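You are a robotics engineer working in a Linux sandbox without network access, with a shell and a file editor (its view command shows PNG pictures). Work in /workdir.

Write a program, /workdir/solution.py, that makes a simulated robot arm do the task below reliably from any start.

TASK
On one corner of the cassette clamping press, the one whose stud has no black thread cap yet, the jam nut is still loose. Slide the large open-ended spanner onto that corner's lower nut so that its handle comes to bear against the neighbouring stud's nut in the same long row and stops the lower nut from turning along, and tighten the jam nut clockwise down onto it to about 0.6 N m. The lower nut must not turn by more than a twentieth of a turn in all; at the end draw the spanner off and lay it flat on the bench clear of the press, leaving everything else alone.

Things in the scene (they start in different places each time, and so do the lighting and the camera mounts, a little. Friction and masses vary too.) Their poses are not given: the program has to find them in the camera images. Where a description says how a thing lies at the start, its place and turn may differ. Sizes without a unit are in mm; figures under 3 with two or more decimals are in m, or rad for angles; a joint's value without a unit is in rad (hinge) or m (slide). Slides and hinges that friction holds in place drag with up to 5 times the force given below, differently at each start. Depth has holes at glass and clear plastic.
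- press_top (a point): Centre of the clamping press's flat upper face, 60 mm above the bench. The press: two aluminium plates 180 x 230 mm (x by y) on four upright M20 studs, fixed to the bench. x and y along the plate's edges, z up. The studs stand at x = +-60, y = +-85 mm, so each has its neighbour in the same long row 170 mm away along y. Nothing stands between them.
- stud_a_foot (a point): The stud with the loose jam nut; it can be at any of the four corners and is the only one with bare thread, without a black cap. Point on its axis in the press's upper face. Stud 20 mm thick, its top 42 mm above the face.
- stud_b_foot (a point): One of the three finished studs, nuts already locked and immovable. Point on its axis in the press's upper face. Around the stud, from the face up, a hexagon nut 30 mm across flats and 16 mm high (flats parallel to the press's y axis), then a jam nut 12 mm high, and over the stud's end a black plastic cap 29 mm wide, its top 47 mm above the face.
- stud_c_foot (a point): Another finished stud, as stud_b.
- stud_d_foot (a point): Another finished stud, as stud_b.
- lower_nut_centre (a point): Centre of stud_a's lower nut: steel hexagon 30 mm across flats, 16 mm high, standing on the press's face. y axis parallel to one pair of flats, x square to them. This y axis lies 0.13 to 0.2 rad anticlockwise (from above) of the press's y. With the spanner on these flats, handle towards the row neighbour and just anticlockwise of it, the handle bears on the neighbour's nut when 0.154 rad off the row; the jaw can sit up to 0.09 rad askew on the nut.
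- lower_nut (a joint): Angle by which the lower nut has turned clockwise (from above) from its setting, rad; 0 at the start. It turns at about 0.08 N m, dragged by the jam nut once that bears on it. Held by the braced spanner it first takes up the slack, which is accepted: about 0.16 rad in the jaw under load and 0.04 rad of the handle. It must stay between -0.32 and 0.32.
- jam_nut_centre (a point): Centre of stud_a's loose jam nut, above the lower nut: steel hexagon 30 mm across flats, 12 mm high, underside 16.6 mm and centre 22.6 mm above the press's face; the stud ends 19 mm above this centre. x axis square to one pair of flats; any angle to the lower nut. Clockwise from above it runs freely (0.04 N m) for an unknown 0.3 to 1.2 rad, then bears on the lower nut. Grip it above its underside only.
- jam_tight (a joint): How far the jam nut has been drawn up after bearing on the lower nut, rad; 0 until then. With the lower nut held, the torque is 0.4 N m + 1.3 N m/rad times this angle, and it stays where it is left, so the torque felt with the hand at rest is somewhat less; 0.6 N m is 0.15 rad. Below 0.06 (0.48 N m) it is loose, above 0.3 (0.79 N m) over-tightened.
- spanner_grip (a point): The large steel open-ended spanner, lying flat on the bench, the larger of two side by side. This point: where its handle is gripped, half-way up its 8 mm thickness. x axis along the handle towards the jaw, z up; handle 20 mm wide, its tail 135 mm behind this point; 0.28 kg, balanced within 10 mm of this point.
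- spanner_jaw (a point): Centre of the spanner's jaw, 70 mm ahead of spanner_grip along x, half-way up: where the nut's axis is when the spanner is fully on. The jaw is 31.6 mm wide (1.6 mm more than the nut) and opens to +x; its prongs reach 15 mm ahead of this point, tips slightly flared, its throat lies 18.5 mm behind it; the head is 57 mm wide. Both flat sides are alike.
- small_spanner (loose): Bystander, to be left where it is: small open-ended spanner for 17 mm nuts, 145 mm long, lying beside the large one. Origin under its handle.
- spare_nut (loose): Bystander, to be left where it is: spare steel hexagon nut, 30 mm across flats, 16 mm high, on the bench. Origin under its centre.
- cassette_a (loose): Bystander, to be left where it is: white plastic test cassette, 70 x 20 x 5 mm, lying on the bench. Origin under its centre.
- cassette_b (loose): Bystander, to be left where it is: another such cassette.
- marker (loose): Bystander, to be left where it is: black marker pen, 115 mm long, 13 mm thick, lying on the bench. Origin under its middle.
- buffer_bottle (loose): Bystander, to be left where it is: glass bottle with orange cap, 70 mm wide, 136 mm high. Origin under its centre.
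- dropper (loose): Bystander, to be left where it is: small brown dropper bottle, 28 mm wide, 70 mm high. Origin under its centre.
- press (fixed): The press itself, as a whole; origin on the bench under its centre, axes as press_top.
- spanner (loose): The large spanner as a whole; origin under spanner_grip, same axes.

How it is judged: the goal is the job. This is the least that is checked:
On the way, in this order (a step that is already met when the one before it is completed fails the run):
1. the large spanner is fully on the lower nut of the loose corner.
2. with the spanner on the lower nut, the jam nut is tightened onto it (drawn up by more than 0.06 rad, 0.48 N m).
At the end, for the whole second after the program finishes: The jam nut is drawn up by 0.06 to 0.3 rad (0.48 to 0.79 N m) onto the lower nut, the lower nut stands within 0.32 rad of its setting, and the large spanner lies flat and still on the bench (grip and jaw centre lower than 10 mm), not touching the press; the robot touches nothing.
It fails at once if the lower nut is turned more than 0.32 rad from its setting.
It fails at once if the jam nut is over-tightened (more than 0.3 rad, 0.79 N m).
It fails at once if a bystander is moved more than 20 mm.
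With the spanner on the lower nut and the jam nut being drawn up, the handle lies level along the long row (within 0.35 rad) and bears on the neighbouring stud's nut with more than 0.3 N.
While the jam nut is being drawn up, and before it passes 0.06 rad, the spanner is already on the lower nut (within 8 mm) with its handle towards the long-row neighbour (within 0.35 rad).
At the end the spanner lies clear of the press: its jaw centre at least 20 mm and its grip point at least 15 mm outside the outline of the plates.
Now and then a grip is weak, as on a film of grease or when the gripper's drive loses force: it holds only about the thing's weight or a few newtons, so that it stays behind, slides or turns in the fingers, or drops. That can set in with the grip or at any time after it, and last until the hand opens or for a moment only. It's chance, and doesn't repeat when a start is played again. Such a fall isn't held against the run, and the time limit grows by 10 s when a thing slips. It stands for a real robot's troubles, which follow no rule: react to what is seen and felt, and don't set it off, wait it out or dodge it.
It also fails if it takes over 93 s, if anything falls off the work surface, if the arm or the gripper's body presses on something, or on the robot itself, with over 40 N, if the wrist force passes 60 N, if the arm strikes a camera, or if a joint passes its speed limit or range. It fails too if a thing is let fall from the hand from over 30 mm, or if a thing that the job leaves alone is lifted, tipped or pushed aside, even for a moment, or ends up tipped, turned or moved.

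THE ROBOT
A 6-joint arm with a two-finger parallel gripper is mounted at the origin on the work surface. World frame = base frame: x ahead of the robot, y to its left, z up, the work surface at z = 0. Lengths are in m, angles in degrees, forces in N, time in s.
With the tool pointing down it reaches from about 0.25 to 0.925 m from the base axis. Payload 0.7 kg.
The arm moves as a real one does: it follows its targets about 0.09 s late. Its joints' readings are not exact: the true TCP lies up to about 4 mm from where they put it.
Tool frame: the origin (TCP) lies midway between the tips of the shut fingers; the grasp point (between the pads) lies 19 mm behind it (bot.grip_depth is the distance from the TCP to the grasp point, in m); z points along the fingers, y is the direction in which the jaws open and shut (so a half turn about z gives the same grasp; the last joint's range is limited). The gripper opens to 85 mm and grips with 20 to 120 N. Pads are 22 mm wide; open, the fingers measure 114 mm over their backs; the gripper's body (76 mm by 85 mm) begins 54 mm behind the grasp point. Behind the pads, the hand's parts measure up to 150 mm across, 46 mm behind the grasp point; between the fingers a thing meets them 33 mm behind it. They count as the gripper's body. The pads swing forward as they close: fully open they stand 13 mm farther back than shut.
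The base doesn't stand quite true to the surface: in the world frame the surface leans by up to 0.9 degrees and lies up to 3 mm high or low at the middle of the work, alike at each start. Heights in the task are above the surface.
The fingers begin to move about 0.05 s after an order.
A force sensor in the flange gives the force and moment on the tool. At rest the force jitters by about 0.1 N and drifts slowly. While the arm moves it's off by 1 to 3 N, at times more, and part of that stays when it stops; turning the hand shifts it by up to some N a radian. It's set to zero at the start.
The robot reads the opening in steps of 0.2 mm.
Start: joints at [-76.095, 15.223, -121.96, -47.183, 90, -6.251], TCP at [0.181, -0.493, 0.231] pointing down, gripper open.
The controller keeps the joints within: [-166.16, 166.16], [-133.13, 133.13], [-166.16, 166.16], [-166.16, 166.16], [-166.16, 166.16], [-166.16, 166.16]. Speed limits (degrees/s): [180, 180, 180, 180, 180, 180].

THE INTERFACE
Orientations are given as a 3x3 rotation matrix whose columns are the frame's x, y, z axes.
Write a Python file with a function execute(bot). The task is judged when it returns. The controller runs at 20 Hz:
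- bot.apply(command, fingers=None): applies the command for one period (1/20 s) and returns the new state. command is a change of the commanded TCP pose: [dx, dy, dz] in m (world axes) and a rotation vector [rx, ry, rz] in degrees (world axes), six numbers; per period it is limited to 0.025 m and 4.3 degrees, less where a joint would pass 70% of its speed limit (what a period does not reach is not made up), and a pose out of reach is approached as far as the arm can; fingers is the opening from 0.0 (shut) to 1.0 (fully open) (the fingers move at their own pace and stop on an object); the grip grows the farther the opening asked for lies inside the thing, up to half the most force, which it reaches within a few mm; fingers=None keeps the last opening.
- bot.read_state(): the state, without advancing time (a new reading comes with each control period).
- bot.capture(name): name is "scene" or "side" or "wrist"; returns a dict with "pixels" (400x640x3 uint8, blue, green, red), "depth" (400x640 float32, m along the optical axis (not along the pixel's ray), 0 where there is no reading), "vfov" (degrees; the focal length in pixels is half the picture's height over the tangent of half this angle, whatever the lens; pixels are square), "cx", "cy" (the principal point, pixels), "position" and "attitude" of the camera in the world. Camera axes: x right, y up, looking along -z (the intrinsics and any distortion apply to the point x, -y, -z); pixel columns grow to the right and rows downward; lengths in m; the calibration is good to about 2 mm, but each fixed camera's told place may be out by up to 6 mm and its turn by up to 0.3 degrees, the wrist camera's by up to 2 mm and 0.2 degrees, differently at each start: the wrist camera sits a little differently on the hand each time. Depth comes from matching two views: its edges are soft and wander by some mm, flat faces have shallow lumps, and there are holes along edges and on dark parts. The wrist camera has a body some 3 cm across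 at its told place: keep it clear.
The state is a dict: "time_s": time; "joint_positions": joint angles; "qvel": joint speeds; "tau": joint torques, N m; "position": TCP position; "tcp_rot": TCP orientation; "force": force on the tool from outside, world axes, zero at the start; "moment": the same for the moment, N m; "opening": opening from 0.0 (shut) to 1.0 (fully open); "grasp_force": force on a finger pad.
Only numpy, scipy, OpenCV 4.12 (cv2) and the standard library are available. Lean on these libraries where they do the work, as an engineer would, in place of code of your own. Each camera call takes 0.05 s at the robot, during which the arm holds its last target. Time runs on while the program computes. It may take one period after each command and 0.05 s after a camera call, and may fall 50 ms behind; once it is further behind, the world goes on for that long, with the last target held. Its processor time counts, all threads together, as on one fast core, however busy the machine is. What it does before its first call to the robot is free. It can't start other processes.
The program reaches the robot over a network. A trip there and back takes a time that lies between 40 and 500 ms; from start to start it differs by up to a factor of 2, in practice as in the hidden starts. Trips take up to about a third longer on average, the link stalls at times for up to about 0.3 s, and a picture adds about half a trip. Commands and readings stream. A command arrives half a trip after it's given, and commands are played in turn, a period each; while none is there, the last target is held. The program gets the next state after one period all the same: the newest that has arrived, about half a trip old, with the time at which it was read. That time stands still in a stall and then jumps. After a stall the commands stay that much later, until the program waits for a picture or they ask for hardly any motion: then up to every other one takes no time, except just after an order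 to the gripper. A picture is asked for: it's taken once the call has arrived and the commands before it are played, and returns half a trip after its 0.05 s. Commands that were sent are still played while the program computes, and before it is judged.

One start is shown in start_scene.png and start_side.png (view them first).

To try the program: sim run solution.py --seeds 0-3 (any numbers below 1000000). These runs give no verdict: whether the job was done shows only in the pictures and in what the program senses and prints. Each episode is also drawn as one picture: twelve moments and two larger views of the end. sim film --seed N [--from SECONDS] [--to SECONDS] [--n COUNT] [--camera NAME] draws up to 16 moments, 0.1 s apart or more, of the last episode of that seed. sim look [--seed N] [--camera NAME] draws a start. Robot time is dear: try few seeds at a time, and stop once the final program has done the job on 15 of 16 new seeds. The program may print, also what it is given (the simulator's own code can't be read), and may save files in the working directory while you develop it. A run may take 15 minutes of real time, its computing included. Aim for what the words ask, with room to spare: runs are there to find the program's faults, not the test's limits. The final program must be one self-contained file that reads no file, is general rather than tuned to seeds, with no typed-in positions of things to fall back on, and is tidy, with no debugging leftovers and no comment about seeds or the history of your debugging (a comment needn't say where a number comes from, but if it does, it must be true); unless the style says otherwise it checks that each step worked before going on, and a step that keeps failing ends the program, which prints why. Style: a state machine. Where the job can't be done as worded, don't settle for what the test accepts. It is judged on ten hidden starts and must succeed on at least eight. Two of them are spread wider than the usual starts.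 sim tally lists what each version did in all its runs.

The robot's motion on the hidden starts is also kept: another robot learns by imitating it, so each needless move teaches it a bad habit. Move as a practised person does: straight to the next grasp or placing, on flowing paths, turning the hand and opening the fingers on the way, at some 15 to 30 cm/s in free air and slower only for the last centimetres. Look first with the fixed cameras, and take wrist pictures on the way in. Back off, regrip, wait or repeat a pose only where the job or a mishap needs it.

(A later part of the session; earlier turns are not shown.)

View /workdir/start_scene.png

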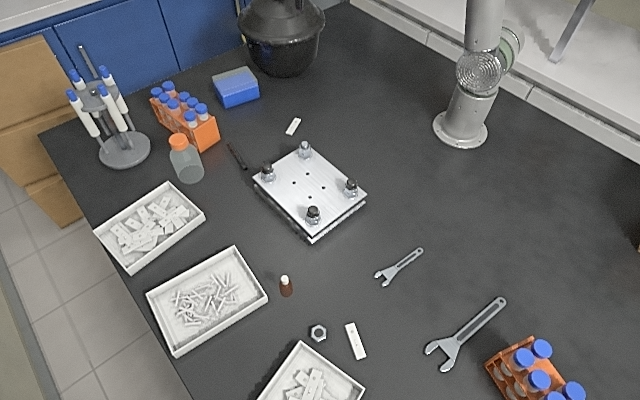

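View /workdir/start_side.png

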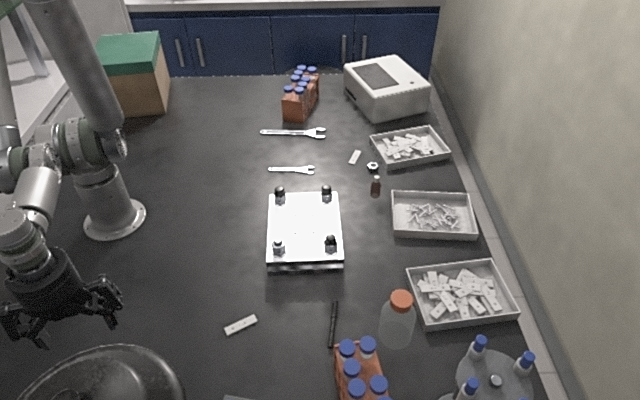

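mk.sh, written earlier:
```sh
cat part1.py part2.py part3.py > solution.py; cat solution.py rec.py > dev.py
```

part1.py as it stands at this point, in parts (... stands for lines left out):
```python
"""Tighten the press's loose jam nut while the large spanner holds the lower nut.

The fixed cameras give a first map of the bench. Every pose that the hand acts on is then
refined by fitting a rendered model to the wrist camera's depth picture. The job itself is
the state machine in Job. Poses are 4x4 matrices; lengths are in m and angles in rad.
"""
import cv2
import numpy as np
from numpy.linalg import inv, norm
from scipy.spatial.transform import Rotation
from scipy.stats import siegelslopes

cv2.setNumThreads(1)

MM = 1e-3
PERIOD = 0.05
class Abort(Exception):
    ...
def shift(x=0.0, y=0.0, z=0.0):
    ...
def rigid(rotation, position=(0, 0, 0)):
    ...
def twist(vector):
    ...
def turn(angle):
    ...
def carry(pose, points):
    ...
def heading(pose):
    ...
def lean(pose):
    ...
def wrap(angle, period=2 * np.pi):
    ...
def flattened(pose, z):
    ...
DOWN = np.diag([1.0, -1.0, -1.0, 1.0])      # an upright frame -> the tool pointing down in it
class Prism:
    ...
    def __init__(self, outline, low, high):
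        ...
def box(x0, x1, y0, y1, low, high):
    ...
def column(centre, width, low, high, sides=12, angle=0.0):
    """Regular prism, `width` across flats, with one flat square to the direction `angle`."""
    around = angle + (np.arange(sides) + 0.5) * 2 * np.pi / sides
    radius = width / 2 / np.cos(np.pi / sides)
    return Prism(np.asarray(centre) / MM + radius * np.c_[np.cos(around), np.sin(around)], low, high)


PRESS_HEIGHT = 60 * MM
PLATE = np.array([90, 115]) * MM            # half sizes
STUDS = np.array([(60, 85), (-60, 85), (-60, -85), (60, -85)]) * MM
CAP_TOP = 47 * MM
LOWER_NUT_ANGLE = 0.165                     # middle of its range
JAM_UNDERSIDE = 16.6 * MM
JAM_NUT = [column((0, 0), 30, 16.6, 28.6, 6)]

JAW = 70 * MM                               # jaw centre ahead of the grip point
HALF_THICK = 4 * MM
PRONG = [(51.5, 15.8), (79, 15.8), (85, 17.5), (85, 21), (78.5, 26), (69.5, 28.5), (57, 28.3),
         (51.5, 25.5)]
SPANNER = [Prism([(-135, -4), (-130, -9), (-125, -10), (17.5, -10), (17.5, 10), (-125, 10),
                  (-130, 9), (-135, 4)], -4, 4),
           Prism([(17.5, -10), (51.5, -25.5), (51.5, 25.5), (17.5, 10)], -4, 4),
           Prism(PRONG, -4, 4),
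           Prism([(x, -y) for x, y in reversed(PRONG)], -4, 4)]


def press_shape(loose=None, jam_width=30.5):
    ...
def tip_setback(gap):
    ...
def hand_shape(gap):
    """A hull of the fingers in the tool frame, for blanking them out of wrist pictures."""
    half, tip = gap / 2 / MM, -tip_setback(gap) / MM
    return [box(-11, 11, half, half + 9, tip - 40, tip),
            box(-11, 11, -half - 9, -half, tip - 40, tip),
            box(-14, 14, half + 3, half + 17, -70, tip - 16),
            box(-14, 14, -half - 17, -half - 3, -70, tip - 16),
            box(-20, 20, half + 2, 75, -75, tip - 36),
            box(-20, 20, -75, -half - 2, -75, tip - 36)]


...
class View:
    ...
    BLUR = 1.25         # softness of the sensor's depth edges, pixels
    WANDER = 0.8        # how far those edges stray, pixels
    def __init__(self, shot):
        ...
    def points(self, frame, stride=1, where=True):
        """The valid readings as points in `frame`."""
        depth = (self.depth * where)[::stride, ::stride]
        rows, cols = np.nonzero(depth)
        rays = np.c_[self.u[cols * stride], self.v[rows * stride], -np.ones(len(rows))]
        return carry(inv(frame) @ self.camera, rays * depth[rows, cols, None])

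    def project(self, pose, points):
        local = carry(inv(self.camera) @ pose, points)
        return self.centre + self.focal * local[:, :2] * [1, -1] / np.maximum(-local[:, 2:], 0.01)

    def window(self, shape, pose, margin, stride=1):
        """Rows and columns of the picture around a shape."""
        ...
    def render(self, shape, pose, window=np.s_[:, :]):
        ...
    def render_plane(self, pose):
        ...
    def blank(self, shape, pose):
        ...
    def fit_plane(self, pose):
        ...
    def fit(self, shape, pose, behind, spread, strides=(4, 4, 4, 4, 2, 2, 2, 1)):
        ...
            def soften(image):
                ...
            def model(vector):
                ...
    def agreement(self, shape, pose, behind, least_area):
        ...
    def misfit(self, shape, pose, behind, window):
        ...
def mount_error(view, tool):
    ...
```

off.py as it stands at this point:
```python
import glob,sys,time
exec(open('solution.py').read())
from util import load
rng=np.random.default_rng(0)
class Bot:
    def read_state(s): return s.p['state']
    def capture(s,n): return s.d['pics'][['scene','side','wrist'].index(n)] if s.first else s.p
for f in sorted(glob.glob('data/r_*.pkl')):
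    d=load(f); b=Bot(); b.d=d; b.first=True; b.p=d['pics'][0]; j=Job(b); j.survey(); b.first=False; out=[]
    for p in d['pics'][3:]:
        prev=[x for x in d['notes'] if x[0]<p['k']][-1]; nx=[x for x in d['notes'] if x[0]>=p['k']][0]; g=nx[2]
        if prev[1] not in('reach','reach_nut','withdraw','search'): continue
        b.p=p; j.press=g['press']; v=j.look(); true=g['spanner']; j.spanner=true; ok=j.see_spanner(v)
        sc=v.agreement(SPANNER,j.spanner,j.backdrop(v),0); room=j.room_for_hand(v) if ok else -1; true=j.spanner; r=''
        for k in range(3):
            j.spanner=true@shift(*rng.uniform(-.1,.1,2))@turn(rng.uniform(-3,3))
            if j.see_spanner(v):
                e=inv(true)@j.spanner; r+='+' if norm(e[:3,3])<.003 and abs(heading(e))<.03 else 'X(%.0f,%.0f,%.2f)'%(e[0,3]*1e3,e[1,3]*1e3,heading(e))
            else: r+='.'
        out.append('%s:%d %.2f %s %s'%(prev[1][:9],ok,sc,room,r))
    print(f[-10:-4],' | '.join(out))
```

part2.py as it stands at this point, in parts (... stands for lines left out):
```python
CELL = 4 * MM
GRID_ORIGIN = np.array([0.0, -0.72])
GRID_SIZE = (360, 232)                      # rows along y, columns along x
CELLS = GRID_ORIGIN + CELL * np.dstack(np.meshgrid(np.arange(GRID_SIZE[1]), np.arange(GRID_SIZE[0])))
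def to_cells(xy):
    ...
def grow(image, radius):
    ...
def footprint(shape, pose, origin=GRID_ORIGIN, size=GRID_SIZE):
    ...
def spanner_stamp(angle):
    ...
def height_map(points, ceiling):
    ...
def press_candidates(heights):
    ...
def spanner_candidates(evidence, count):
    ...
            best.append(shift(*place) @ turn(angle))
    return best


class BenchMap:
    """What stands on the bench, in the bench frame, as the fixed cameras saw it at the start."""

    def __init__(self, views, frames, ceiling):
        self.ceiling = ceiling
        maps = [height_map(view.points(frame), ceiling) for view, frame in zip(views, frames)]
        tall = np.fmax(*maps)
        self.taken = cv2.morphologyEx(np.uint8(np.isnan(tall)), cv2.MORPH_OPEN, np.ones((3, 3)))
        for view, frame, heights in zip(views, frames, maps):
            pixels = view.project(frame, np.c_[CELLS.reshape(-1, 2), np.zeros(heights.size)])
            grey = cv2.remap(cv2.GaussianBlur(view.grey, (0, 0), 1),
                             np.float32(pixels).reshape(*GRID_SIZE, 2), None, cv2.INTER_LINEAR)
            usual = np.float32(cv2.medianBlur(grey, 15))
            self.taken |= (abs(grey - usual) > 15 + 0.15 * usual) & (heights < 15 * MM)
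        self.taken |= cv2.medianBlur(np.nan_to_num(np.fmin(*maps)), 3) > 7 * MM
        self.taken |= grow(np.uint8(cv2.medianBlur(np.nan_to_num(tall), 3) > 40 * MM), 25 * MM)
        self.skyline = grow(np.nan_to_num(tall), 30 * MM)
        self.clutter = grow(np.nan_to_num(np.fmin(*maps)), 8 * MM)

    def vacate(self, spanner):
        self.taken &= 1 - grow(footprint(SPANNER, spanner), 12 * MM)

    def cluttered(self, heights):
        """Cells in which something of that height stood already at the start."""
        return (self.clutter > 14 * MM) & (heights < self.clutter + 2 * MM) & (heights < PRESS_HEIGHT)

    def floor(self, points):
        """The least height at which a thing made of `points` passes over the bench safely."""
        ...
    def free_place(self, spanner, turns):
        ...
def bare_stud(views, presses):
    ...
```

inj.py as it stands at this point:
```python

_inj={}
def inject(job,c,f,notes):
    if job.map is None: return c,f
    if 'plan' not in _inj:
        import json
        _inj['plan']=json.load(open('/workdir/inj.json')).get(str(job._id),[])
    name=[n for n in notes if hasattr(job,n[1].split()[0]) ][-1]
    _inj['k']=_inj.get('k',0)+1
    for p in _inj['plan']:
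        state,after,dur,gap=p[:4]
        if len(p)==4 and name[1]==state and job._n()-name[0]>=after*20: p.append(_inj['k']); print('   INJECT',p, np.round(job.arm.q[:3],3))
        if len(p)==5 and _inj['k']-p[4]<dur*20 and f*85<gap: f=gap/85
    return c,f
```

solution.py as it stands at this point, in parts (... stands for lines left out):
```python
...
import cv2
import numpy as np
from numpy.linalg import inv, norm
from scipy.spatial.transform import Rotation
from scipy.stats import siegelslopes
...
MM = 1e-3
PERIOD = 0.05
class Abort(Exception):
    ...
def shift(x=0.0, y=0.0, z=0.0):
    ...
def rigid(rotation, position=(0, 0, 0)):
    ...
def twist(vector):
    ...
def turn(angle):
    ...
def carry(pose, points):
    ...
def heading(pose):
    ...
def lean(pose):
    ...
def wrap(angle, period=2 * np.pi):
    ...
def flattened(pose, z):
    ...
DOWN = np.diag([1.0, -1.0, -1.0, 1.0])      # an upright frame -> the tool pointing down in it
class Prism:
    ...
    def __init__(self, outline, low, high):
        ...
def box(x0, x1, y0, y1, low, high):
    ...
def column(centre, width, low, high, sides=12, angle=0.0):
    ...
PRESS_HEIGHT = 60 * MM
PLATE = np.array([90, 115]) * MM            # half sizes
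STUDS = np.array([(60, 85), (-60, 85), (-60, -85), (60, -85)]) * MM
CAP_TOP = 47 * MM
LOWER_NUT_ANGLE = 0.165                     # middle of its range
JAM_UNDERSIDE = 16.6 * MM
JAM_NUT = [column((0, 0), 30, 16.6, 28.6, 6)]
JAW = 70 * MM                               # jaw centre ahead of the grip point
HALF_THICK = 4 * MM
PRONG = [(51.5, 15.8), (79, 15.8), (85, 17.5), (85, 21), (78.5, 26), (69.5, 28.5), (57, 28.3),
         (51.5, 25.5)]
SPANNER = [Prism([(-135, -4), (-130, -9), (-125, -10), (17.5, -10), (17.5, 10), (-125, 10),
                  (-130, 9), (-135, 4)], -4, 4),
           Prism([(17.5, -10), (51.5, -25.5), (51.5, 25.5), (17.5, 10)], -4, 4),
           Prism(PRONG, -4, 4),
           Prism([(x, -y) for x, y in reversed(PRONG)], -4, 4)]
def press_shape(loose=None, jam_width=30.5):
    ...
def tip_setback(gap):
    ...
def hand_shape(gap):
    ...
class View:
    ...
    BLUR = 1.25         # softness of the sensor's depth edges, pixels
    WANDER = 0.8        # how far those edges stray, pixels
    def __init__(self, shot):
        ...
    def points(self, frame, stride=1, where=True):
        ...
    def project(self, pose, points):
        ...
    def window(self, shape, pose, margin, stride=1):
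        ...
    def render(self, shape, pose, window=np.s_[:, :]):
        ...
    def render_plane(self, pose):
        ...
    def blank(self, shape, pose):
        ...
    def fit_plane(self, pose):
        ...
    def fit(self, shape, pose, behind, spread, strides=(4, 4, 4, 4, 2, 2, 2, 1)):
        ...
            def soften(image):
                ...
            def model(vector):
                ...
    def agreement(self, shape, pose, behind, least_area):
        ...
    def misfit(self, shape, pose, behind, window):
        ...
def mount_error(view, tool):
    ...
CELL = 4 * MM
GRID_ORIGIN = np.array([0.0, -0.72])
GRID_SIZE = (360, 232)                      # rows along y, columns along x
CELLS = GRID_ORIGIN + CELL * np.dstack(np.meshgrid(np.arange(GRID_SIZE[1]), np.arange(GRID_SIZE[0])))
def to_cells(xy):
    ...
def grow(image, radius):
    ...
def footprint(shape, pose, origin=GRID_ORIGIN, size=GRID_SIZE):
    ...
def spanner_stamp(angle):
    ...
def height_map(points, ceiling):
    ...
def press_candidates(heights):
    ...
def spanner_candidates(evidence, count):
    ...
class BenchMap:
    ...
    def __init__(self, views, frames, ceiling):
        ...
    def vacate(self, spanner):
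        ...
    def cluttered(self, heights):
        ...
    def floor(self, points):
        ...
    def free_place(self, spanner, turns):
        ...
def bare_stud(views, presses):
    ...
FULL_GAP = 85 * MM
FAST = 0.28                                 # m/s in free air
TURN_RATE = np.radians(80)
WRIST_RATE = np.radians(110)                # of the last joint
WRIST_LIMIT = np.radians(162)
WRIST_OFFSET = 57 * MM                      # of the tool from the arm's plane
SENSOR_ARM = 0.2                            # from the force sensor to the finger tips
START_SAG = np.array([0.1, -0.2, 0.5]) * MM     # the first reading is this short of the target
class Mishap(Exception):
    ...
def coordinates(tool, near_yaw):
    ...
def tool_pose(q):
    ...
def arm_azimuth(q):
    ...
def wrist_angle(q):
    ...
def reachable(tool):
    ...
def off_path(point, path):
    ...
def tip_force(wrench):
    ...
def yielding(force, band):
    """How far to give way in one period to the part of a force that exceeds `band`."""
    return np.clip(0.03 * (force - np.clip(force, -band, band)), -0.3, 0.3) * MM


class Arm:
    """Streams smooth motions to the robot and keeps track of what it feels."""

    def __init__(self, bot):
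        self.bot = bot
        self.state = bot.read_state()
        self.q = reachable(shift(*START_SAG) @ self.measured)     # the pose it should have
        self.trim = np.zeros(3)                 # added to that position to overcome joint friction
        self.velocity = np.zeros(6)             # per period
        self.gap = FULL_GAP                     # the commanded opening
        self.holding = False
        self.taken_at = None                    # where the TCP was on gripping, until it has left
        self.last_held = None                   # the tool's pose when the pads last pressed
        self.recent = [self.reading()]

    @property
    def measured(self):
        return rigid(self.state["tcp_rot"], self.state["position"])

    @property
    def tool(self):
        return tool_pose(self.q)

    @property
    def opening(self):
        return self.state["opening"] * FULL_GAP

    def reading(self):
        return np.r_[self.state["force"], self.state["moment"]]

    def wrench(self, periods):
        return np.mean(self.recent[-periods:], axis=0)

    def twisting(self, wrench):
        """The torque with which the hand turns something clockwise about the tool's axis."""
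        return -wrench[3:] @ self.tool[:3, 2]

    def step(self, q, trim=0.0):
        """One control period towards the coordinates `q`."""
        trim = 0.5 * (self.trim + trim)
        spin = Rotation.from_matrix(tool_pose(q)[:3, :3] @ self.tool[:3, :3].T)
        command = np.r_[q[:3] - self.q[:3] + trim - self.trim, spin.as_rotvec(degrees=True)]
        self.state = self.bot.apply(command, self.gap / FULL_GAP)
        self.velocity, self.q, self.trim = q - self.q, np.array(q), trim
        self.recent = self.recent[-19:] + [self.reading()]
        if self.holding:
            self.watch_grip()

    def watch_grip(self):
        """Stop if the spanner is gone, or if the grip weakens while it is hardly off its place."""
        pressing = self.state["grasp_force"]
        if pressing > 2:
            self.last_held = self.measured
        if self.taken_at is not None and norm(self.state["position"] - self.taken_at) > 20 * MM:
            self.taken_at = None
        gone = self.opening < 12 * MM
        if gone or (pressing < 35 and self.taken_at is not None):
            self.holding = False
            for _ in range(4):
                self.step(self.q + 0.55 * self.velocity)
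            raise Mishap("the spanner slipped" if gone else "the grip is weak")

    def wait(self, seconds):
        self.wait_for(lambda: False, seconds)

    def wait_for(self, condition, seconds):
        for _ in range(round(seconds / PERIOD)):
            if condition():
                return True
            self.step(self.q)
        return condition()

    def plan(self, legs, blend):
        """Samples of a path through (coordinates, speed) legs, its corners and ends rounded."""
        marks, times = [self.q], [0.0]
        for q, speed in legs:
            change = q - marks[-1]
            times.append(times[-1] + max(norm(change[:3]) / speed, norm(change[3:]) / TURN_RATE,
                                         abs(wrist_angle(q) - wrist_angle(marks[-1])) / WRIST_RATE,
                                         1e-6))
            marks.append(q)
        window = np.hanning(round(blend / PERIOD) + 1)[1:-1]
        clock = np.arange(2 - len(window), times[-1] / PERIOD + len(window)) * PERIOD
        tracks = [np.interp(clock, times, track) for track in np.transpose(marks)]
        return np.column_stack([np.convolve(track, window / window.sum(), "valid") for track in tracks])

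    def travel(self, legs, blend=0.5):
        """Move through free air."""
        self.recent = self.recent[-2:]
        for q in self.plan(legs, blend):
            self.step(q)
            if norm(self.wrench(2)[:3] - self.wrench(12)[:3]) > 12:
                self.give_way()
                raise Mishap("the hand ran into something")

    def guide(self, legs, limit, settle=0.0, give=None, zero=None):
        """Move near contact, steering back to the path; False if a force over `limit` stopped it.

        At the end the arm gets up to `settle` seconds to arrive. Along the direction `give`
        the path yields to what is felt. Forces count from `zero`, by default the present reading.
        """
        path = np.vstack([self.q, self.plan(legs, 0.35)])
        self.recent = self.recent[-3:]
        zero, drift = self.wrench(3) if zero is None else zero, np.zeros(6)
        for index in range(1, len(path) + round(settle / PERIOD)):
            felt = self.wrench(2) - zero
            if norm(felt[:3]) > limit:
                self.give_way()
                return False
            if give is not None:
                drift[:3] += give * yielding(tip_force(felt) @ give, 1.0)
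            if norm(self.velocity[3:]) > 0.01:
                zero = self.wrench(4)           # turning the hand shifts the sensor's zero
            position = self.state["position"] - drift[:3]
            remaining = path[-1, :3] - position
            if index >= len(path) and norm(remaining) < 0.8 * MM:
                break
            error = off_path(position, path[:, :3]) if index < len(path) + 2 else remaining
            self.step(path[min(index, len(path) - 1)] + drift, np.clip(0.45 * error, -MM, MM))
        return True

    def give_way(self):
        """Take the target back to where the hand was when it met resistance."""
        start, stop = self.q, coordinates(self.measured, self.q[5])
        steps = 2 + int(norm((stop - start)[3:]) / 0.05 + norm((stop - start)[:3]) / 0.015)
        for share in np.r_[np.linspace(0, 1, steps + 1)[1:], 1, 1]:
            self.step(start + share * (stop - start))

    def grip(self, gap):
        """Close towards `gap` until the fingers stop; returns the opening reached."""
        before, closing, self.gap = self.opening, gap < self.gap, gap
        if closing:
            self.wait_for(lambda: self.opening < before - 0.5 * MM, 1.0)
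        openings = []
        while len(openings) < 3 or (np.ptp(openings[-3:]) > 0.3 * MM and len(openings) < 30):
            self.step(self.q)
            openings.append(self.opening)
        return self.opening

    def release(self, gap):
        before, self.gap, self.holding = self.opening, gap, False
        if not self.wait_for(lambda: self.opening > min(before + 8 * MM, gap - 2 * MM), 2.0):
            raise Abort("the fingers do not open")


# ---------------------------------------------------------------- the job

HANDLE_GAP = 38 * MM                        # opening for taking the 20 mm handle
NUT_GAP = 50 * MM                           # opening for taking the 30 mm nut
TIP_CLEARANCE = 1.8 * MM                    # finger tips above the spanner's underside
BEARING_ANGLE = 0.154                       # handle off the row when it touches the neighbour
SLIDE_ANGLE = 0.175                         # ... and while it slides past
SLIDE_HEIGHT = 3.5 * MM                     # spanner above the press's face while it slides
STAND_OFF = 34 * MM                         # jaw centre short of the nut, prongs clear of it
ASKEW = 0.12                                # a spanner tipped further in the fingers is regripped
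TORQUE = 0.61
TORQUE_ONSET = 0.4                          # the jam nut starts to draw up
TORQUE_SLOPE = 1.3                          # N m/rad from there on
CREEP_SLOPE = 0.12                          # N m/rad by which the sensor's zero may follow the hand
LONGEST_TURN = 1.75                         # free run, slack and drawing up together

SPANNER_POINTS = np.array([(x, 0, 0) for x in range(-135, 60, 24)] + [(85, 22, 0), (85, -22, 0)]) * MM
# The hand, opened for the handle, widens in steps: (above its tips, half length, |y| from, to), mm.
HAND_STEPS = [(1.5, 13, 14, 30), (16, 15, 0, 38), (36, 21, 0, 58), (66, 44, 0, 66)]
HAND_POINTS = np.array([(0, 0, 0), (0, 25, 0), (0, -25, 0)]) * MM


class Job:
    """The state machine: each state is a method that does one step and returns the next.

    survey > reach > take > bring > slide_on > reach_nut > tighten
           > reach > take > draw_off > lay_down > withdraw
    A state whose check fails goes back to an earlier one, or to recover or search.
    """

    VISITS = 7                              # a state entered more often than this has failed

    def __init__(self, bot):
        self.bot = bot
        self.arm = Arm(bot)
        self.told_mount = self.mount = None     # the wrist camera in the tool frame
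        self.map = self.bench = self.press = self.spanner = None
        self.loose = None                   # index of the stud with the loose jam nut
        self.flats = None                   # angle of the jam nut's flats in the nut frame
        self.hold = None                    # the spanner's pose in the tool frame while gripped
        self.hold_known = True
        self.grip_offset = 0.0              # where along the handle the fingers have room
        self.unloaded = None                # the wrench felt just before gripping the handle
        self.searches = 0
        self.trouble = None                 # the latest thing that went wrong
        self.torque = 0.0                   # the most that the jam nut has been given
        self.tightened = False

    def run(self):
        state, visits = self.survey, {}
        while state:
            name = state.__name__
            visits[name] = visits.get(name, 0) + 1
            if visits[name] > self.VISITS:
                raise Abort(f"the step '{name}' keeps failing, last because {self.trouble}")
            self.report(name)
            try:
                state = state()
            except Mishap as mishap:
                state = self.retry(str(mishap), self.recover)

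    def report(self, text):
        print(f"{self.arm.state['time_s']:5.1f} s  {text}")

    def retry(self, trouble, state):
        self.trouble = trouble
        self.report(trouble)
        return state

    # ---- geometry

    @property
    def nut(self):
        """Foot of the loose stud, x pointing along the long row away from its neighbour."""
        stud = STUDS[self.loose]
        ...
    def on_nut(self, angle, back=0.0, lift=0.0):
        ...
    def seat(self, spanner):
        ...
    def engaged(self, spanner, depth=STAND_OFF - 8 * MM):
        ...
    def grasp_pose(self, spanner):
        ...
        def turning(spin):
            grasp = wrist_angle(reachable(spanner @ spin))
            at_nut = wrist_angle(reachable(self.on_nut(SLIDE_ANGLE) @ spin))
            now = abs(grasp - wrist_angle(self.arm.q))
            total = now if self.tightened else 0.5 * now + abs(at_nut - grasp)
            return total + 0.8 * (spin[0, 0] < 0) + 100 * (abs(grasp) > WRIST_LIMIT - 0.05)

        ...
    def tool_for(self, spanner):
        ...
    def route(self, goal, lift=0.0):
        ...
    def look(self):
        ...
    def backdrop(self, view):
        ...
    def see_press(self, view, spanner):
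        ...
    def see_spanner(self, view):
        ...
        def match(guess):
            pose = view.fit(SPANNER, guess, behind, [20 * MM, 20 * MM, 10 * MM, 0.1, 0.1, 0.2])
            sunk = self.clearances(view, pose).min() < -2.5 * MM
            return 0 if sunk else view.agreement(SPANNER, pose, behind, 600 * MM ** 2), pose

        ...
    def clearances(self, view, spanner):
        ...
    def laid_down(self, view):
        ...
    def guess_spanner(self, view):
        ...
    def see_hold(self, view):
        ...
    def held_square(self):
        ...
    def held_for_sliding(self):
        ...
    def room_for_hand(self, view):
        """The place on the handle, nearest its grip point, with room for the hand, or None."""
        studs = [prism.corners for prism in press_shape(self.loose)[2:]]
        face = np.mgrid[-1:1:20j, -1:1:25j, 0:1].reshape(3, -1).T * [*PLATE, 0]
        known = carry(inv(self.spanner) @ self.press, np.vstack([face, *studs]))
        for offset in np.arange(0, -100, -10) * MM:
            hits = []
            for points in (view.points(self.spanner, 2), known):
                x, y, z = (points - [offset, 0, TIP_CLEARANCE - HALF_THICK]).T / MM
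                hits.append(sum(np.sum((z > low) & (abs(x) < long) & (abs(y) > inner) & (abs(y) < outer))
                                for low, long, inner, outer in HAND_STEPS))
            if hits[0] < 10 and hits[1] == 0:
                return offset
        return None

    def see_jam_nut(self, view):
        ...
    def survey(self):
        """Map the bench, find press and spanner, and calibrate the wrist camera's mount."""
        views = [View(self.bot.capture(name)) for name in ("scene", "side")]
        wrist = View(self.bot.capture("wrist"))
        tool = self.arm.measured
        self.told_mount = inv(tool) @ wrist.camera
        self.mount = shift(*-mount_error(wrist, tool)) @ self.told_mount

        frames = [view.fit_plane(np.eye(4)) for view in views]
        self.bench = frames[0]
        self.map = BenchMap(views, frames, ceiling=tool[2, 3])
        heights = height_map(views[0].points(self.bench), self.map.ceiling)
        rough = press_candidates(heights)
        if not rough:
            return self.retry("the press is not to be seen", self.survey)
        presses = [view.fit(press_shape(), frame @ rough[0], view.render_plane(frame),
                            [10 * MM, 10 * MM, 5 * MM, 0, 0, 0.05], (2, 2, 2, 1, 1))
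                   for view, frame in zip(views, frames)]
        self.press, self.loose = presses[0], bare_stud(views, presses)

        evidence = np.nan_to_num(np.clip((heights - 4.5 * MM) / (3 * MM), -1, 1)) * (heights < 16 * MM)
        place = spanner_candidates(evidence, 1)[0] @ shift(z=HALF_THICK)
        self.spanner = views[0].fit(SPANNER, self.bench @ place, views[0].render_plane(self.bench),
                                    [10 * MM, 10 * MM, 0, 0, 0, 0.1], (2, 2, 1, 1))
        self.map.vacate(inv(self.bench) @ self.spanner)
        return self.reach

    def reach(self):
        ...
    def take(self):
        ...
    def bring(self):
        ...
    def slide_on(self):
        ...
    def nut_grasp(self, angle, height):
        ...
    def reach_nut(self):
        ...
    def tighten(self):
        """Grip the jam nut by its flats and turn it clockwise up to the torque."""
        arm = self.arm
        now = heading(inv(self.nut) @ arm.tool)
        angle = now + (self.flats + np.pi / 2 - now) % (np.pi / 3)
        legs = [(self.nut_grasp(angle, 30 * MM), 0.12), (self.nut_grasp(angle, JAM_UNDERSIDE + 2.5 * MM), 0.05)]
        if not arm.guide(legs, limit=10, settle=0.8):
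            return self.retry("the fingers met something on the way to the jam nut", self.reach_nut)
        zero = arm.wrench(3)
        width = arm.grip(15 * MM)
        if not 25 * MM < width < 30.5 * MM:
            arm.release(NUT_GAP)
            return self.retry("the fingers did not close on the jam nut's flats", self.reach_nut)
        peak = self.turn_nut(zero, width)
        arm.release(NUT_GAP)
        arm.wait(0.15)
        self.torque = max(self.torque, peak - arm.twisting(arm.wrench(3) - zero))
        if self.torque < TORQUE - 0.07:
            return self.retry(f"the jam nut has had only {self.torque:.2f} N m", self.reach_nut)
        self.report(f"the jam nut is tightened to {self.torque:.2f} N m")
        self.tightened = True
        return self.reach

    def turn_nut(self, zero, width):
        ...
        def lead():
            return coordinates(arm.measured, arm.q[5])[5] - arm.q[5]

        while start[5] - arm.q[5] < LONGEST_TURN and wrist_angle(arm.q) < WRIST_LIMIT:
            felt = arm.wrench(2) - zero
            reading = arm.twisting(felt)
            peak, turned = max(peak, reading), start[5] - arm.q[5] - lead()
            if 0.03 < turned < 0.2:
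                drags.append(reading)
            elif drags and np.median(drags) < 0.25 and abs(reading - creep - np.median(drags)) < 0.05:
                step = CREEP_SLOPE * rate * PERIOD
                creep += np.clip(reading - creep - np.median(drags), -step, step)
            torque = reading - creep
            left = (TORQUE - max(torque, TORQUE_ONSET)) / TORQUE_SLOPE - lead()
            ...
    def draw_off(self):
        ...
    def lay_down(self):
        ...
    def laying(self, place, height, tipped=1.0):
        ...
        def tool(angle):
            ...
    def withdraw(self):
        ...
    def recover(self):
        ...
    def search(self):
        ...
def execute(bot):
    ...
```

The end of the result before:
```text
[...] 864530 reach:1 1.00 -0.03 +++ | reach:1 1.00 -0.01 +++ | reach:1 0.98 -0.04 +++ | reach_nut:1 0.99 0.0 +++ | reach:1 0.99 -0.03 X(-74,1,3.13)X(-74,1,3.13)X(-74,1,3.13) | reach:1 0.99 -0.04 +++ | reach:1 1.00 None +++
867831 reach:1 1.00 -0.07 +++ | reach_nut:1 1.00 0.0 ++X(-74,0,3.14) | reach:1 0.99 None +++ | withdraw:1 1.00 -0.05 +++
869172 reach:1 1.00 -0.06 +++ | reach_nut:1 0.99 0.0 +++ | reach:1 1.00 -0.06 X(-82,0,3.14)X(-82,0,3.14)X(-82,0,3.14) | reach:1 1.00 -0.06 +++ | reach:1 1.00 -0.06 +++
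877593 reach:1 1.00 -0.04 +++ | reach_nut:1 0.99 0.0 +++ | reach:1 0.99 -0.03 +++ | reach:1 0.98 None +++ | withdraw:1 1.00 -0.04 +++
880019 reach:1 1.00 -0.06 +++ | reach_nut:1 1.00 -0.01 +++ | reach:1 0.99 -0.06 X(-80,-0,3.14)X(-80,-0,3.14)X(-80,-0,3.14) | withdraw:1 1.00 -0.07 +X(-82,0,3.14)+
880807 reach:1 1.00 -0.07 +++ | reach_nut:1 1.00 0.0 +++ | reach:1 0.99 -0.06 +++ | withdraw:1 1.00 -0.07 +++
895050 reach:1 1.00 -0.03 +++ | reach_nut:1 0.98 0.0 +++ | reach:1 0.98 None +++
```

```bash
cd /workdir; python3 - <<'E'
def rep(a,b):
    global s
    assert s.count(a)==1,(s.count(a),a); s=s.replace(a,b)
s=open('part3.py').read()
rep("""            sunk = self.clearances(view, pose).min() < -2.5 * MM
            return 0 if sunk else view.agreement(SPANNER, pose, behind, 600 * MM ** 2), pose
""","""            if self.clearances(view, pose).min() < -2.5 * MM:
                return 0.0, pose
            return min(view.agreement(SPANNER, pose, behind, 600 * MM ** 2),
                       view.agreement(SPANNER_HEAD, pose, behind, 150 * MM ** 2)), pose
""")
rep("view.points(self.spanner, 2), known","view.points(self.spanner, 2, view.sharp()), known")
open('part3.py','w').write(s)
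s=open('part1.py').read()
rep("reversed(PRONG)], -4, 4)]\n","reversed(PRONG)], -4, 4)]\nSPANNER_HEAD = SPANNER[1:]\n")
rep("    def project(",'''    def sharp(self):
        """Pixels that are neither on a depth edge nor next to a large hole, where readings smear."""
        holes = cv2.morphologyEx(np.uint8(self.depth == 0), cv2.MORPH_OPEN, np.ones((7, 7), np.uint8))
        kernel = np.ones((5, 5), np.uint8)
        span = cv2.dilate(self.depth, kernel) - cv2.erode(self.depth + (self.depth == 0), kernel)
        return (span < 8 * MM) & (cv2.dilate(holes, kernel, iterations=2) == 0)

    def project(''')
open('part1.py','w').write(s)
s=open('off.py').read()
rep("sc=v.agreement(SPANNER,","sc=v.agreement(SPANNER_HEAD,"); open('off.py','w').write(s)
E
sh mk.sh; OMP_NUM_THREADS=1 python3 off.py
```

```text
855992 reach:1 1.00 0.0 +++ | reach:0 0.00 -1 ... | search:0 0.87 -1 ... | reach:1 0.97 -0.04 +++ | reach:1 0.96 -0.01 +++ | reach:1 0.97 -0.03 +++ | reach_nut:1 0.99 0.0 +++ | reach:1 0.99 0.0 +++ | withdraw:1 1.00 0.0 +++
861361 reach:1 1.00 0.0 +++ | reach_nut:1 0.99 0.0 +++ | reach:1 0.99 0.0 +++ | withdraw:1 1.00 0.0 +++
863097 reach:1 1.00 0.0 +++ | reach:0 0.96 -1 ... | reach:1 0.99 0.0 +++ | reach_nut:1 1.00 0.0 +++ | reach:1 0.99 0.0 +++ | reach:1 0.98 0.0 +++ | reach:1 0.99 0.0 +++ | withdraw:1 1.00 0.0 +++
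864530 reach:1 1.00 0.0 +++ | reach:1 1.00 -0.01 +++ | reach:1 0.97 -0.01 +++ | reach_nut:1 0.99 0.0 +++ | reach:1 0.98 0.0 +++ | reach:1 0.99 0.0 +++ | reach:1 1.00 0.0 +++
867831 reach:1 1.00 -0.07 +++ | reach_nut:1 1.00 0.0 +++ | reach:1 0.99 -0.03 +++ | withdraw:1 1.00 -0.03 +++
869172 reach:1 1.00 -0.04 +++ | reach_nut:1 0.98 0.0 +++ | reach:1 1.00 -0.04 +++ | reach:1 1.00 -0.03 +++ | reach:1 1.00 0.0 +++
877593 reach:1 1.00 -0.03 +++ | reach_nut:1 0.98 0.0 +++ | reach:1 0.99 -0.03 +++ | reach:1 0.99 -0.02 +++ | withdraw:1 1.00 -0.03 +++
880019 reach:1 1.00 -0.03 +++ | reach_nut:1 0.99 0.0 +++ | reach:1 0.99 0.0 +++ | withdraw:1 1.00 0.0 +++
880807 reach:1 1.00 0.0 +++ | reach_nut:1 0.99 0.0 +++ | reach:1 1.00 0.0 +++ | withdraw:1 1.00 0.0 +++
895050 reach:1 1.00 0.0 +++ | reach_nut:1 0.97 0.0 +++ | reach:1 0.98 0.0 +++
```

```bash
cd /workdir; cat > a6.py <<'E'
exec(open('off.py').read().split('for f in')[0])
ims=[]
for f in('867831','877593'):
    d=load(f'data/r_{f}.pkl'); b=Bot(); b.d=d; b.first=True; b.p=d['pics'][0]; j=Job(b); j.survey(); b.first=False
    b.p=d['pics'][3]; v=j.look(); j.see_spanner(v); sh=v.sharp()&(v.depth>0)
    x,y,z=(v.points(j.spanner,1,sh)-[0,0,TIP_CLEARANCE-HALF_THICK]).T/MM
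    hit=sum((z>low)&(abs(x)<lo)&(abs(y)>i)&(abs(y)<o) for low,lo,i,o in HAND_STEPS)>0
    r,c=np.nonzero(sh); im=b.p['pixels'].copy(); im[v.depth==0]//=2; im[r[hit],c[hit]]=(0,0,255); ims.append(im); print(np.percentile(z[hit],[0,50,90,100]),hit.sum())
cv2.imwrite('m.png',np.hstack(ims))
E
python3 a6.py
```

View /workdir/m.png

```text
[160.5411 163.2919 163.8797 164.4347] 44
[163.6694 166.3479 167.2597 167.6337] 42
```

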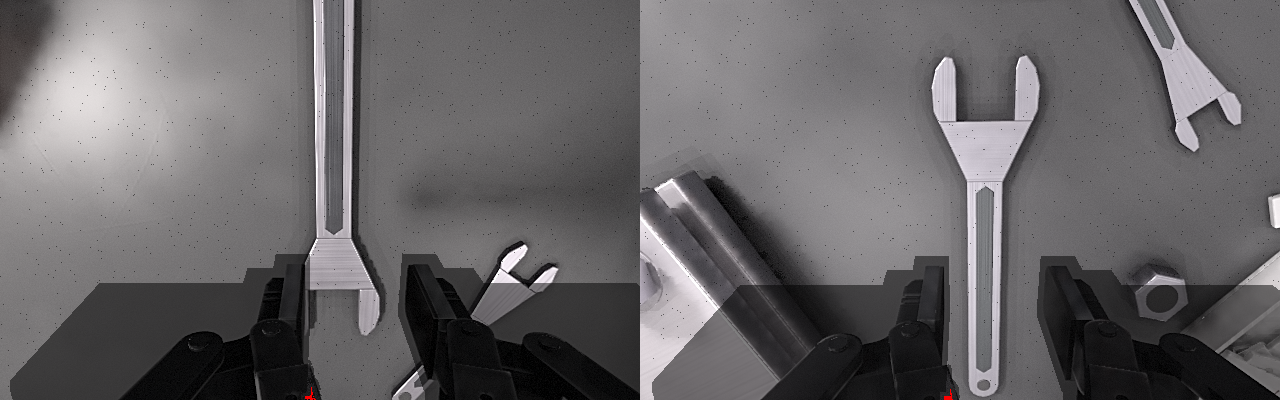

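```bash
cd /workdir; python3 - <<'E'
def rep(a,b):
    global s
    assert s.count(a)==1,(s.count(a),a); s=s.replace(a,b)
s=open('part1.py').read()
rep("""            box(-20, 20, half + 2, 75, -75, tip - 36),
            box(-20, 20, -75, -half - 2, -75, tip - 36)]""","""            box(-18, 18, half + 2, half + 45, -75, tip - 39),
            box(-18, 18, -half - 45, -half - 2, -75, tip - 39),
            box(-19, 19, -60, 60, -95, -66)]""")
open('part1.py','w').write(s)
s=open('part3.py').read()
rep("""            return min(view.agreement(SPANNER, pose, behind, 600 * MM ** 2),
                       view.agreement(SPANNER_HEAD, pose, behind, 150 * MM ** 2)), pose
""","""            head_shows = view.agreement(SPANNER_HEAD, pose, behind, 100 * MM ** 2) > 0.75
            return head_shows * view.agreement(SPANNER, pose, behind, 600 * MM ** 2), pose
""")
open('part3.py','w').write(s)
E
sh mk.sh; OMP_NUM_THREADS=1 python3 off.py
cat > inj.json <<'E'
{"895050":[["bring",0.6,0.5,20.6]],"880019":[["bring",1.0,0.7,20.9],["tighten",2.6,1.5,33]]}
E
sim run devinj.py --seeds 8,3
```

```text
855992 reach:1 1.00 0.0 +++ | reach:0 0.00 -1 ... | search:1 0.88 -0.04 +++ | reach:1 0.97 -0.04 +++ | reach:1 0.99 -0.01 +++ | reach:1 0.97 -0.01 +++ | reach_nut:1 0.99 0.0 +++ | reach:1 0.99 0.0 +++ | withdraw:1 1.00 0.0 +++
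861361 reach:1 1.00 0.0 +++ | reach_nut:1 0.99 0.0 +++ | reach:1 0.99 0.0 +++ | withdraw:1 1.00 0.0 +++
863097 reach:1 1.00 0.0 +++ | reach:0 0.97 -1 ... | reach:1 0.99 0.0 +++ | reach_nut:1 1.00 0.0 +++ | reach:1 0.99 0.0 +++ | reach:1 1.00 0.0 +++ | reach:1 1.00 0.0 +++ | withdraw:1 1.00 0.0 +++
864530 reach:1 1.00 0.0 +++ | reach:1 1.00 -0.01 +++ | reach:1 0.98 -0.01 +++ | reach_nut:1 0.99 0.0 +++ | reach:1 0.98 0.0 +++ | reach:1 0.99 0.0 +++ | reach:1 1.00 0.0 +++
867831 reach:1 1.00 0.0 +++ | reach_nut:1 1.00 0.0 +++ | reach:1 0.99 0.0 +++ | withdraw:1 1.00 0.0 +++
869172 reach:1 1.00 0.0 +++ | reach_nut:1 0.98 0.0 +++ | reach:1 1.00 0.0 +++ | reach:1 1.00 0.0 +++ | reach:1 1.00 0.0 +++
877593 reach:1 1.00 0.0 +++ | reach_nut:1 0.98 0.0 +++ | reach:1 0.99 0.0 +++ | reach:1 0.99 0.0 +++ | withdraw:1 1.00 0.0 +++
880019 reach:1 1.00 0.0 +++ | reach_nut:1 0.99 0.0 +++ | reach:1 0.99 0.0 X(-80,0,3.14)X(-80,0,3.14)X(-80,0,3.14) | withdraw:1 1.00 0.0 +X(-80,0,3.13)+
880807 reach:1 1.00 0.0 +++ | reach_nut:1 0.99 0.0 +++ | reach:1 1.00 0.0 +++ | withdraw:1 1.00 0.0 +++
895050 reach:1 1.00 0.0 +++ | reach_nut:1 0.97 0.0 +++ | reach:1 0.98 0.0 +++
seed 8: ran (33.57 s, 1.59 s of it while the program computed)
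  peaks (forces smoothed over 0.04 s; joint_speed as a share of its limit): {'wrist_N': 15.56, 'joint_speed': 0.56}
  printed:
      0.0 s  survey
      0.0 s  reach
      4.3 s  take seat -2.294 back 200.9 side 53.7 lift -58.6 lean 0.006
      5.9 s  bring
       INJECT ['bring', 0.6, 0.5, 20.6, 109] [0.418 0.206 0.068]
      7.5 s  the spanner slipped
      7.5 s  recover
      7.6 s  reach
      9.0 s  the spanner lies elsewhere
      9.0 s  reach
     10.1 s  take seat -1.741 back 84.3 side 125.1 lift -55.3 lean 0.115
     11.8 s  bring
     15.2 s  slide_on seat 0.175 back 30.0 side -0.2 lift 4.1 lean 0.001 hold [-0.1  0.2 -2.2] rev 0 pitch -0.004 yaw -0.004
     18.0 s  reach_nut seat 0.152 back -0.0 side 0.0 lift 0.0 lean 0.000
     19.0 s  tighten seat 0.152 back -0.7 side -0.6 lift -0.6 lean 0.000
     23.6 s  the jam nut is tightened to 0.64 N m
     23.6 s  reach
     24.9 s  take seat 0.152 back -0.4 side -0.2 lift -0.1 lean 0.000
     26.4 s  draw_off seat 0.152 back -0.4 side 0.0 lift -0.2 lean 0.000 hold [ 0.5  0.  -2.1] rev 0 pitch 0.001 yaw -0.000
     27.7 s  lay_down seat 0.188 back 35.7 side 0.2 lift 5.0 lean 0.011 hold [ 0.7  0.2 -2.1] rev 0 pitch -0.008 yaw -0.002
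     31.1 s  withdraw
     32.2 s  done seat 0.186 back 41.3 side 265.8 lift -58.9 lean 0.001
    /workdir/data/r_895050.pkl
seed 3: ran (38.7 s, 2.03 s of it while the program computed)
  peaks (forces smoothed over 0.04 s; joint_speed as a share of its limit): {'wrist_N': 11.58, 'joint_speed': 0.44}
  printed:
      0.0 s  survey
      0.0 s  reach
      4.4 s  take seat -0.792 back 236.2 side -330.7 lift -58.6 lean 0.004
      6.3 s  bring
       INJECT ['bring', 1.0, 0.7, 20.9, 126] [0.567 0.074 0.126]
      8.8 s  the spanner slipped
      8.8 s  recover
      8.9 s  reach
     10.2 s  the spanner lies elsewhere
     10.2 s  reach
     11.2 s  take seat -0.436 back 173.4 side -186.0 lift -59.8 lean 0.001
     12.7 s  bring
     15.7 s  slide_on seat 0.175 back 30.2 side -0.5 lift 3.1 lean 0.003 hold [-0.4 -0.1 -1.7] rev 1 pitch -0.008 yaw -0.001
     18.4 s  reach_nut seat 0.152 back 0.0 side -0.0 lift -0.0 lean 0.000
     19.4 s  tighten seat 0.155 back -1.0 side -0.1 lift -0.3 lean 0.000
       INJECT ['tighten', 2.6, 1.5, 33, 391] [ 0.627 -0.199  0.079]
     23.0 s  the jam nut has had only 0.05 N m
     23.0 s  reach_nut seat 0.155 back -1.0 side -0.1 lift -0.3 lean 0.000
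     24.0 s  tighten seat 0.155 back -1.2 side -0.1 lift -0.3 lean 0.000
     29.0 s  the jam nut is tightened to 0.59 N m
     29.0 s  reach
     30.3 s  take seat 0.154 back -0.8 side 0.1 lift -0.2 lean 0.000
     31.7 s  draw_off seat 0.154 back -0.8 side 0.3 lift -0.2 lean 0.000 hold [-0.1  0.  -2.1] rev 1 pitch -0.001 yaw -0.001
     33.1 s  lay_down seat 0.188 back 36.1 side -0.7 lift 5.6 lean 0.004 hold [-0.1 -0.1 -2.1] rev 1 pitch -0.007 yaw -0.002
     36.3 s  withdraw
     37.3 s  done seat 0.189 back 70.7 side -234.2 lift -59.7 lean 0.001
    /workdir/data/r_880019.pkl
seed 3 drawn, picture: /workdir/pics/film_29_3.png
seed 8 drawn, picture: /workdir/pics/film_29_8.png
2 run
```

```bash
cd /workdir; python3 - <<'E'
def rep(a,b):
    global s
    assert s.count(a)==1,(s.count(a),a); s=s.replace(a,b)
def between(a,b,new):
    global s
    i=s.index(a); j=s.index(b,i); s=s[:i]+new+s[j:]
s=open('part1.py').read()
rep("SPANNER_HEAD = SPANNER[1:]","PRONGS = SPANNER[2:]")
open('part1.py','w').write(s)
s=open('part2.py').read()
between("    def vacate","    def cluttered","")
open('part2.py','w').write(s)
s=open('part3.py').read()
rep("""head_shows = view.agreement(SPANNER_HEAD, pose, behind, 100 * MM ** 2) > 0.75
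            return head_shows *""","""jaw_shows = view.agreement(PRONGS, pose, behind, 40 * MM ** 2) > 0.7
            return jaw_shows *""")
rep("        self.map.vacate(inv(self.bench) @ self.spanner)\n","")
rep("        evidence = np.nan_to_num(np.clip((heights","        heights = np.where(np.isnan(heights), self.map.heights[1], heights)\n        evidence = np.nan_to_num(np.clip((heights")
rep("heights = height_map(views[0].points(self.bench), self.map.ceiling)\n","heights = self.map.heights[0]\n")
rep("100 * (abs(grasp) > WRIST_LIMIT - 0.05)","100 * (max(abs(grasp), abs(at_nut)) > WRIST_LIMIT - 0.05)")
between("    VISITS = 7","    def __init__","    ATTEMPTS = 5                            # failures of one state that end the job\n\n")
rep("        self.trouble = None                 # the latest thing that went wrong\n","        self.step_name = None\n        self.failures = Counter()\n")
between("    def run(self)","    # ---- geometry",'''    def run(self):
        state = self.survey
        while state:
            self.step_name = state.__name__
            self.report(self.step_name)
            try:
                state = state()
            except Mishap as mishap:
                state = self.retry(str(mishap), self.recover)

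    def report(self, text):
        print(f"{self.arm.state['time_s']:5.1f} s  {text}")

    def retry(self, trouble, state):
        """Count a failure of the present state and carry on with `state`."""
        self.failures[self.step_name] += 1
        if self.failures[self.step_name] >= self.ATTEMPTS:
            raise Abort(f"the step '{self.step_name}' keeps failing: {trouble}")
        self.report(trouble)
        return state

''')
rep("""        self.state = self.bot.apply(command, self.gap / FULL_GAP)
""","""        before, self.state = self.state["time_s"], self.bot.apply(command, self.gap / FULL_GAP)
""")
rep("""        self.recent = self.recent[-19:] + [self.reading()]
""","""        if self.state["time_s"] > before:
            self.recent = self.recent[-19:] + [self.reading()]
""")
rep('''    def wait(self, seconds):
        self.wait_for(lambda: False, seconds)
''','''    def wait(self, seconds):
        """Stand still until readings have come in for so long, also through a stall of the link."""
        until = self.state["time_s"] + seconds - PERIOD / 2
        self.wait_for(lambda: self.state["time_s"] > until, seconds + 1.0)
''')
rep("            self.step(self.q)\n            openings.append","            self.wait(PERIOD)\n            openings.append")
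rep("        arm.wait(0.15)\n","        for _ in range(3):\n            arm.wait(PERIOD)\n")
rep("max(torque, TORQUE_ONSET)) / TORQUE_SLOPE","max(torque, self.torque, TORQUE_ONSET)) / TORQUE_SLOPE")
open('part3.py','w').write(s)
s=open('part1.py').read()
rep('"""\nimport cv2','"""\nfrom collections import Counter\n\nimport cv2')
open('part1.py','w').write(s)
s=open('part2.py').read()
rep("        maps = [height_map","        self.heights = maps = [height_map")
open('part2.py','w').write(s)
s=open('off.py').read(); rep("SPANNER_HEAD","PRONGS"); open('off.py','w').write(s)
s=open('inj.py').read()
rep("        state,after,dur,gap=p[:4]\n","""        if p[0]=='offset':
            if name[1]=='reach' and len(notes)<3 and 'o' not in _inj:
                _inj['o']=job.room_for_hand
                def once(v,o=p[1]): job.room_for_hand=_inj['o']; return o
                job.room_for_hand=once
            continue
        state,after,dur,gap=p[:4]
""")
open('inj.py','w').write(s)
E
sh mk.sh; OMP_NUM_THREADS=1 python3 off.py
cat > inj.json <<'E'
{"861361":[["offset",-0.02],["bring",0.8,0.5,20.0]],"880807":[["offset",-0.06],["lay_down",0.5,0.4,19.8]]}
E
sim run devinj.py --seeds 0,2
```

```text
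855992 reach:1 1.00 0.0 +++ | reach:0 0.00 -1 ... | search:1 0.87 -0.04 +++ | reach:1 0.92 -0.04 +++ | reach:1 0.96 -0.01 +++ | reach:1 0.88 -0.01 +++ | reach_nut:1 0.98 0.0 +++ | reach:1 0.96 0.0 +++ | withdraw:1 1.00 0.0 +++
861361 reach:1 1.00 0.0 +++ | reach_nut:1 0.99 0.0 +++ | reach:1 0.98 0.0 +++ | withdraw:1 1.00 0.0 +++
863097 reach:1 1.00 0.0 +++ | reach:1 0.96 0.0 +++ | reach:1 1.00 0.0 +++ | reach_nut:1 0.99 0.0 +++ | reach:1 0.97 0.0 +++ | reach:1 1.00 0.0 +++ | reach:1 0.98 0.0 +++ | withdraw:1 1.00 0.0 +++
864530 reach:1 1.00 0.0 +++ | reach:0 nan -1 ... | reach:1 0.94 -0.01 +++ | reach_nut:1 0.97 0.0 +++ | reach:1 0.98 0.0 +++ | reach:1 0.97 0.0 +++ | reach:1 1.00 0.0 +++
867831 reach:1 0.99 0.0 +++ | reach_nut:1 0.99 0.0 +++ | reach:1 0.97 0.0 +++ | withdraw:1 1.00 0.0 +++
869172 reach:1 1.00 0.0 +++ | reach_nut:1 0.94 0.0 +++ | reach:1 0.98 0.0 +++ | reach:1 1.00 0.0 +++ | reach:1 1.00 0.0 +++
877593 reach:1 1.00 0.0 +++ | reach_nut:1 0.97 0.0 +++ | reach:1 0.97 0.0 +++ | reach:1 0.97 0.0 +++ | withdraw:1 1.00 0.0 +++
880019 reach:1 0.99 0.0 +++ | reach:1 1.00 0.0 +++ | reach:1 1.00 0.0 +++ | reach_nut:1 0.99 0.0 +++ | reach_nut:1 0.98 0.0 +++ | reach:1 0.95 0.0 +++ | withdraw:1 0.99 0.0 +++
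880807 reach:1 1.00 0.0 +++ | reach_nut:1 0.98 0.0 +++ | reach:1 0.99 0.0 +++ | withdraw:1 0.98 0.0 +++
895050 reach:1 1.00 0.0 +++ | reach:1 0.99 0.0 +++ | reach:1 0.99 0.0 +++ | reach_nut:1 0.95 0.0 +++ | reach:1 0.97 0.0 +++ | withdraw:1 1.00 0.0 +++
seed 0: ran (33.9 s, 1.56 s of it while the program computed)
  peaks (forces smoothed over 0.04 s; joint_speed as a share of its limit): {'wrist_N': 21.5, 'joint_speed': 0.5}
  printed:
      0.0 s  survey
      0.0 s  reach
      4.5 s  take seat 2.330 back -322.8 side 458.0 lift -64.1 lean 0.002
      6.1 s  bring
       INJECT ['bring', 0.8, 0.5, 20.0, 121] [0.515 0.19  0.092]
      7.8 s  the spanner slipped
      7.8 s  recover
      8.0 s  reach
      9.3 s  the spanner lies elsewhere
      9.3 s  reach
     10.4 s  take seat 1.460 back 42.7 side 333.1 lift -63.0 lean 0.003
     12.3 s  bring
     16.1 s  slide_on seat 0.175 back 29.6 side 0.7 lift 4.1 lean 0.002 hold [-0.7 -0.2 -1.6] rev 0 pitch -0.005 yaw 0.001
     18.8 s  reach_nut seat 0.152 back 0.0 side -0.0 lift 0.0 lean 0.000
     19.8 s  tighten seat 0.158 back -0.7 side 0.4 lift -0.6 lean 0.000
     23.8 s  the jam nut is tightened to 0.59 N m
     23.8 s  reach
     25.0 s  take seat 0.154 back -0.6 side -0.2 lift -0.2 lean 0.000
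     26.5 s  draw_off seat 0.154 back -0.6 side -0.2 lift -0.2 lean 0.000 hold [-0.3  0.  -1.8] rev 0 pitch 0.002 yaw -0.000
     27.9 s  lay_down seat 0.190 back 36.4 side -2.1 lift 4.9 lean 0.009 hold [-0.3 -0.1 -1.8] rev 0 pitch -0.007 yaw -0.002
     31.3 s  withdraw
     32.5 s  done seat 0.187 back 97.1 side -234.9 lift -59.5 lean 0.001
    /workdir/data/r_861361.pkl
seed 2: ran (30.19 s, 1.27 s of it while the program computed)
  peaks (forces smoothed over 0.04 s; joint_speed as a share of its limit): {'wrist_N': 12.27, 'joint_speed': 0.59}
  printed:
      0.0 s  survey
      0.0 s  reach
      4.0 s  take seat -1.419 back -45.6 side -362.2 lift -57.7 lean 0.006
      5.5 s  lay_down seat -1.419 back -45.6 side -362.2 lift -57.7 lean 0.006 hold [-60.7   0.   -1.9] rev 1 pitch -0.004 yaw -0.001
       INJECT ['lay_down', 0.5, 0.4, 19.8, 104] [0.511 0.221 0.042]
      8.2 s  reach
      9.1 s  take seat -1.420 back -191.3 side -460.4 lift -57.9 lean 0.007
     10.5 s  bring
     13.9 s  slide_on seat 0.176 back 30.2 side -0.4 lift 3.7 lean 0.001 hold [-0.8  0.2 -1.7] rev 1 pitch -0.009 yaw -0.000
     16.4 s  reach_nut seat 0.152 back -0.0 side 0.0 lift -0.0 lean 0.000
     17.3 s  tighten seat 0.155 back -1.3 side 0.0 lift -0.3 lean 0.000
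     21.2 s  the jam nut is tightened to 0.63 N m
     21.2 s  reach
     22.4 s  take seat 0.152 back -0.7 side -0.0 lift -0.1 lean 0.000
     23.9 s  draw_off seat 0.152 back -0.7 side -0.1 lift -0.1 lean 0.000 hold [ 0.1  0.  -1.6] rev 1 pitch -0.001 yaw -0.000
     25.2 s  lay_down seat 0.187 back 36.1 side -0.0 lift 6.1 lean 0.008 hold [ 0.1  0.2 -1.7] rev 1 pitch -0.010 yaw 0.001
     27.8 s  withdraw
     28.8 s  done seat 0.191 back 69.9 side -109.7 lift -59.3 lean 0.000
    /workdir/data/r_880807.pkl
seed 0 drawn, picture: /workdir/pics/film_31_0.png
seed 2 drawn, picture: /workdir/pics/film_31_2.png
2 run
numpy/_core/fromnumeric.py:3860: RuntimeWarning: Mean of empty slice.
  return _methods._mean(a, axis=axis, dtype=dtype,
numpy/_core/_methods.py:144: RuntimeWarning: invalid value encountered in scalar divide
  ret = ret.dtype.type(ret / rcount)
```

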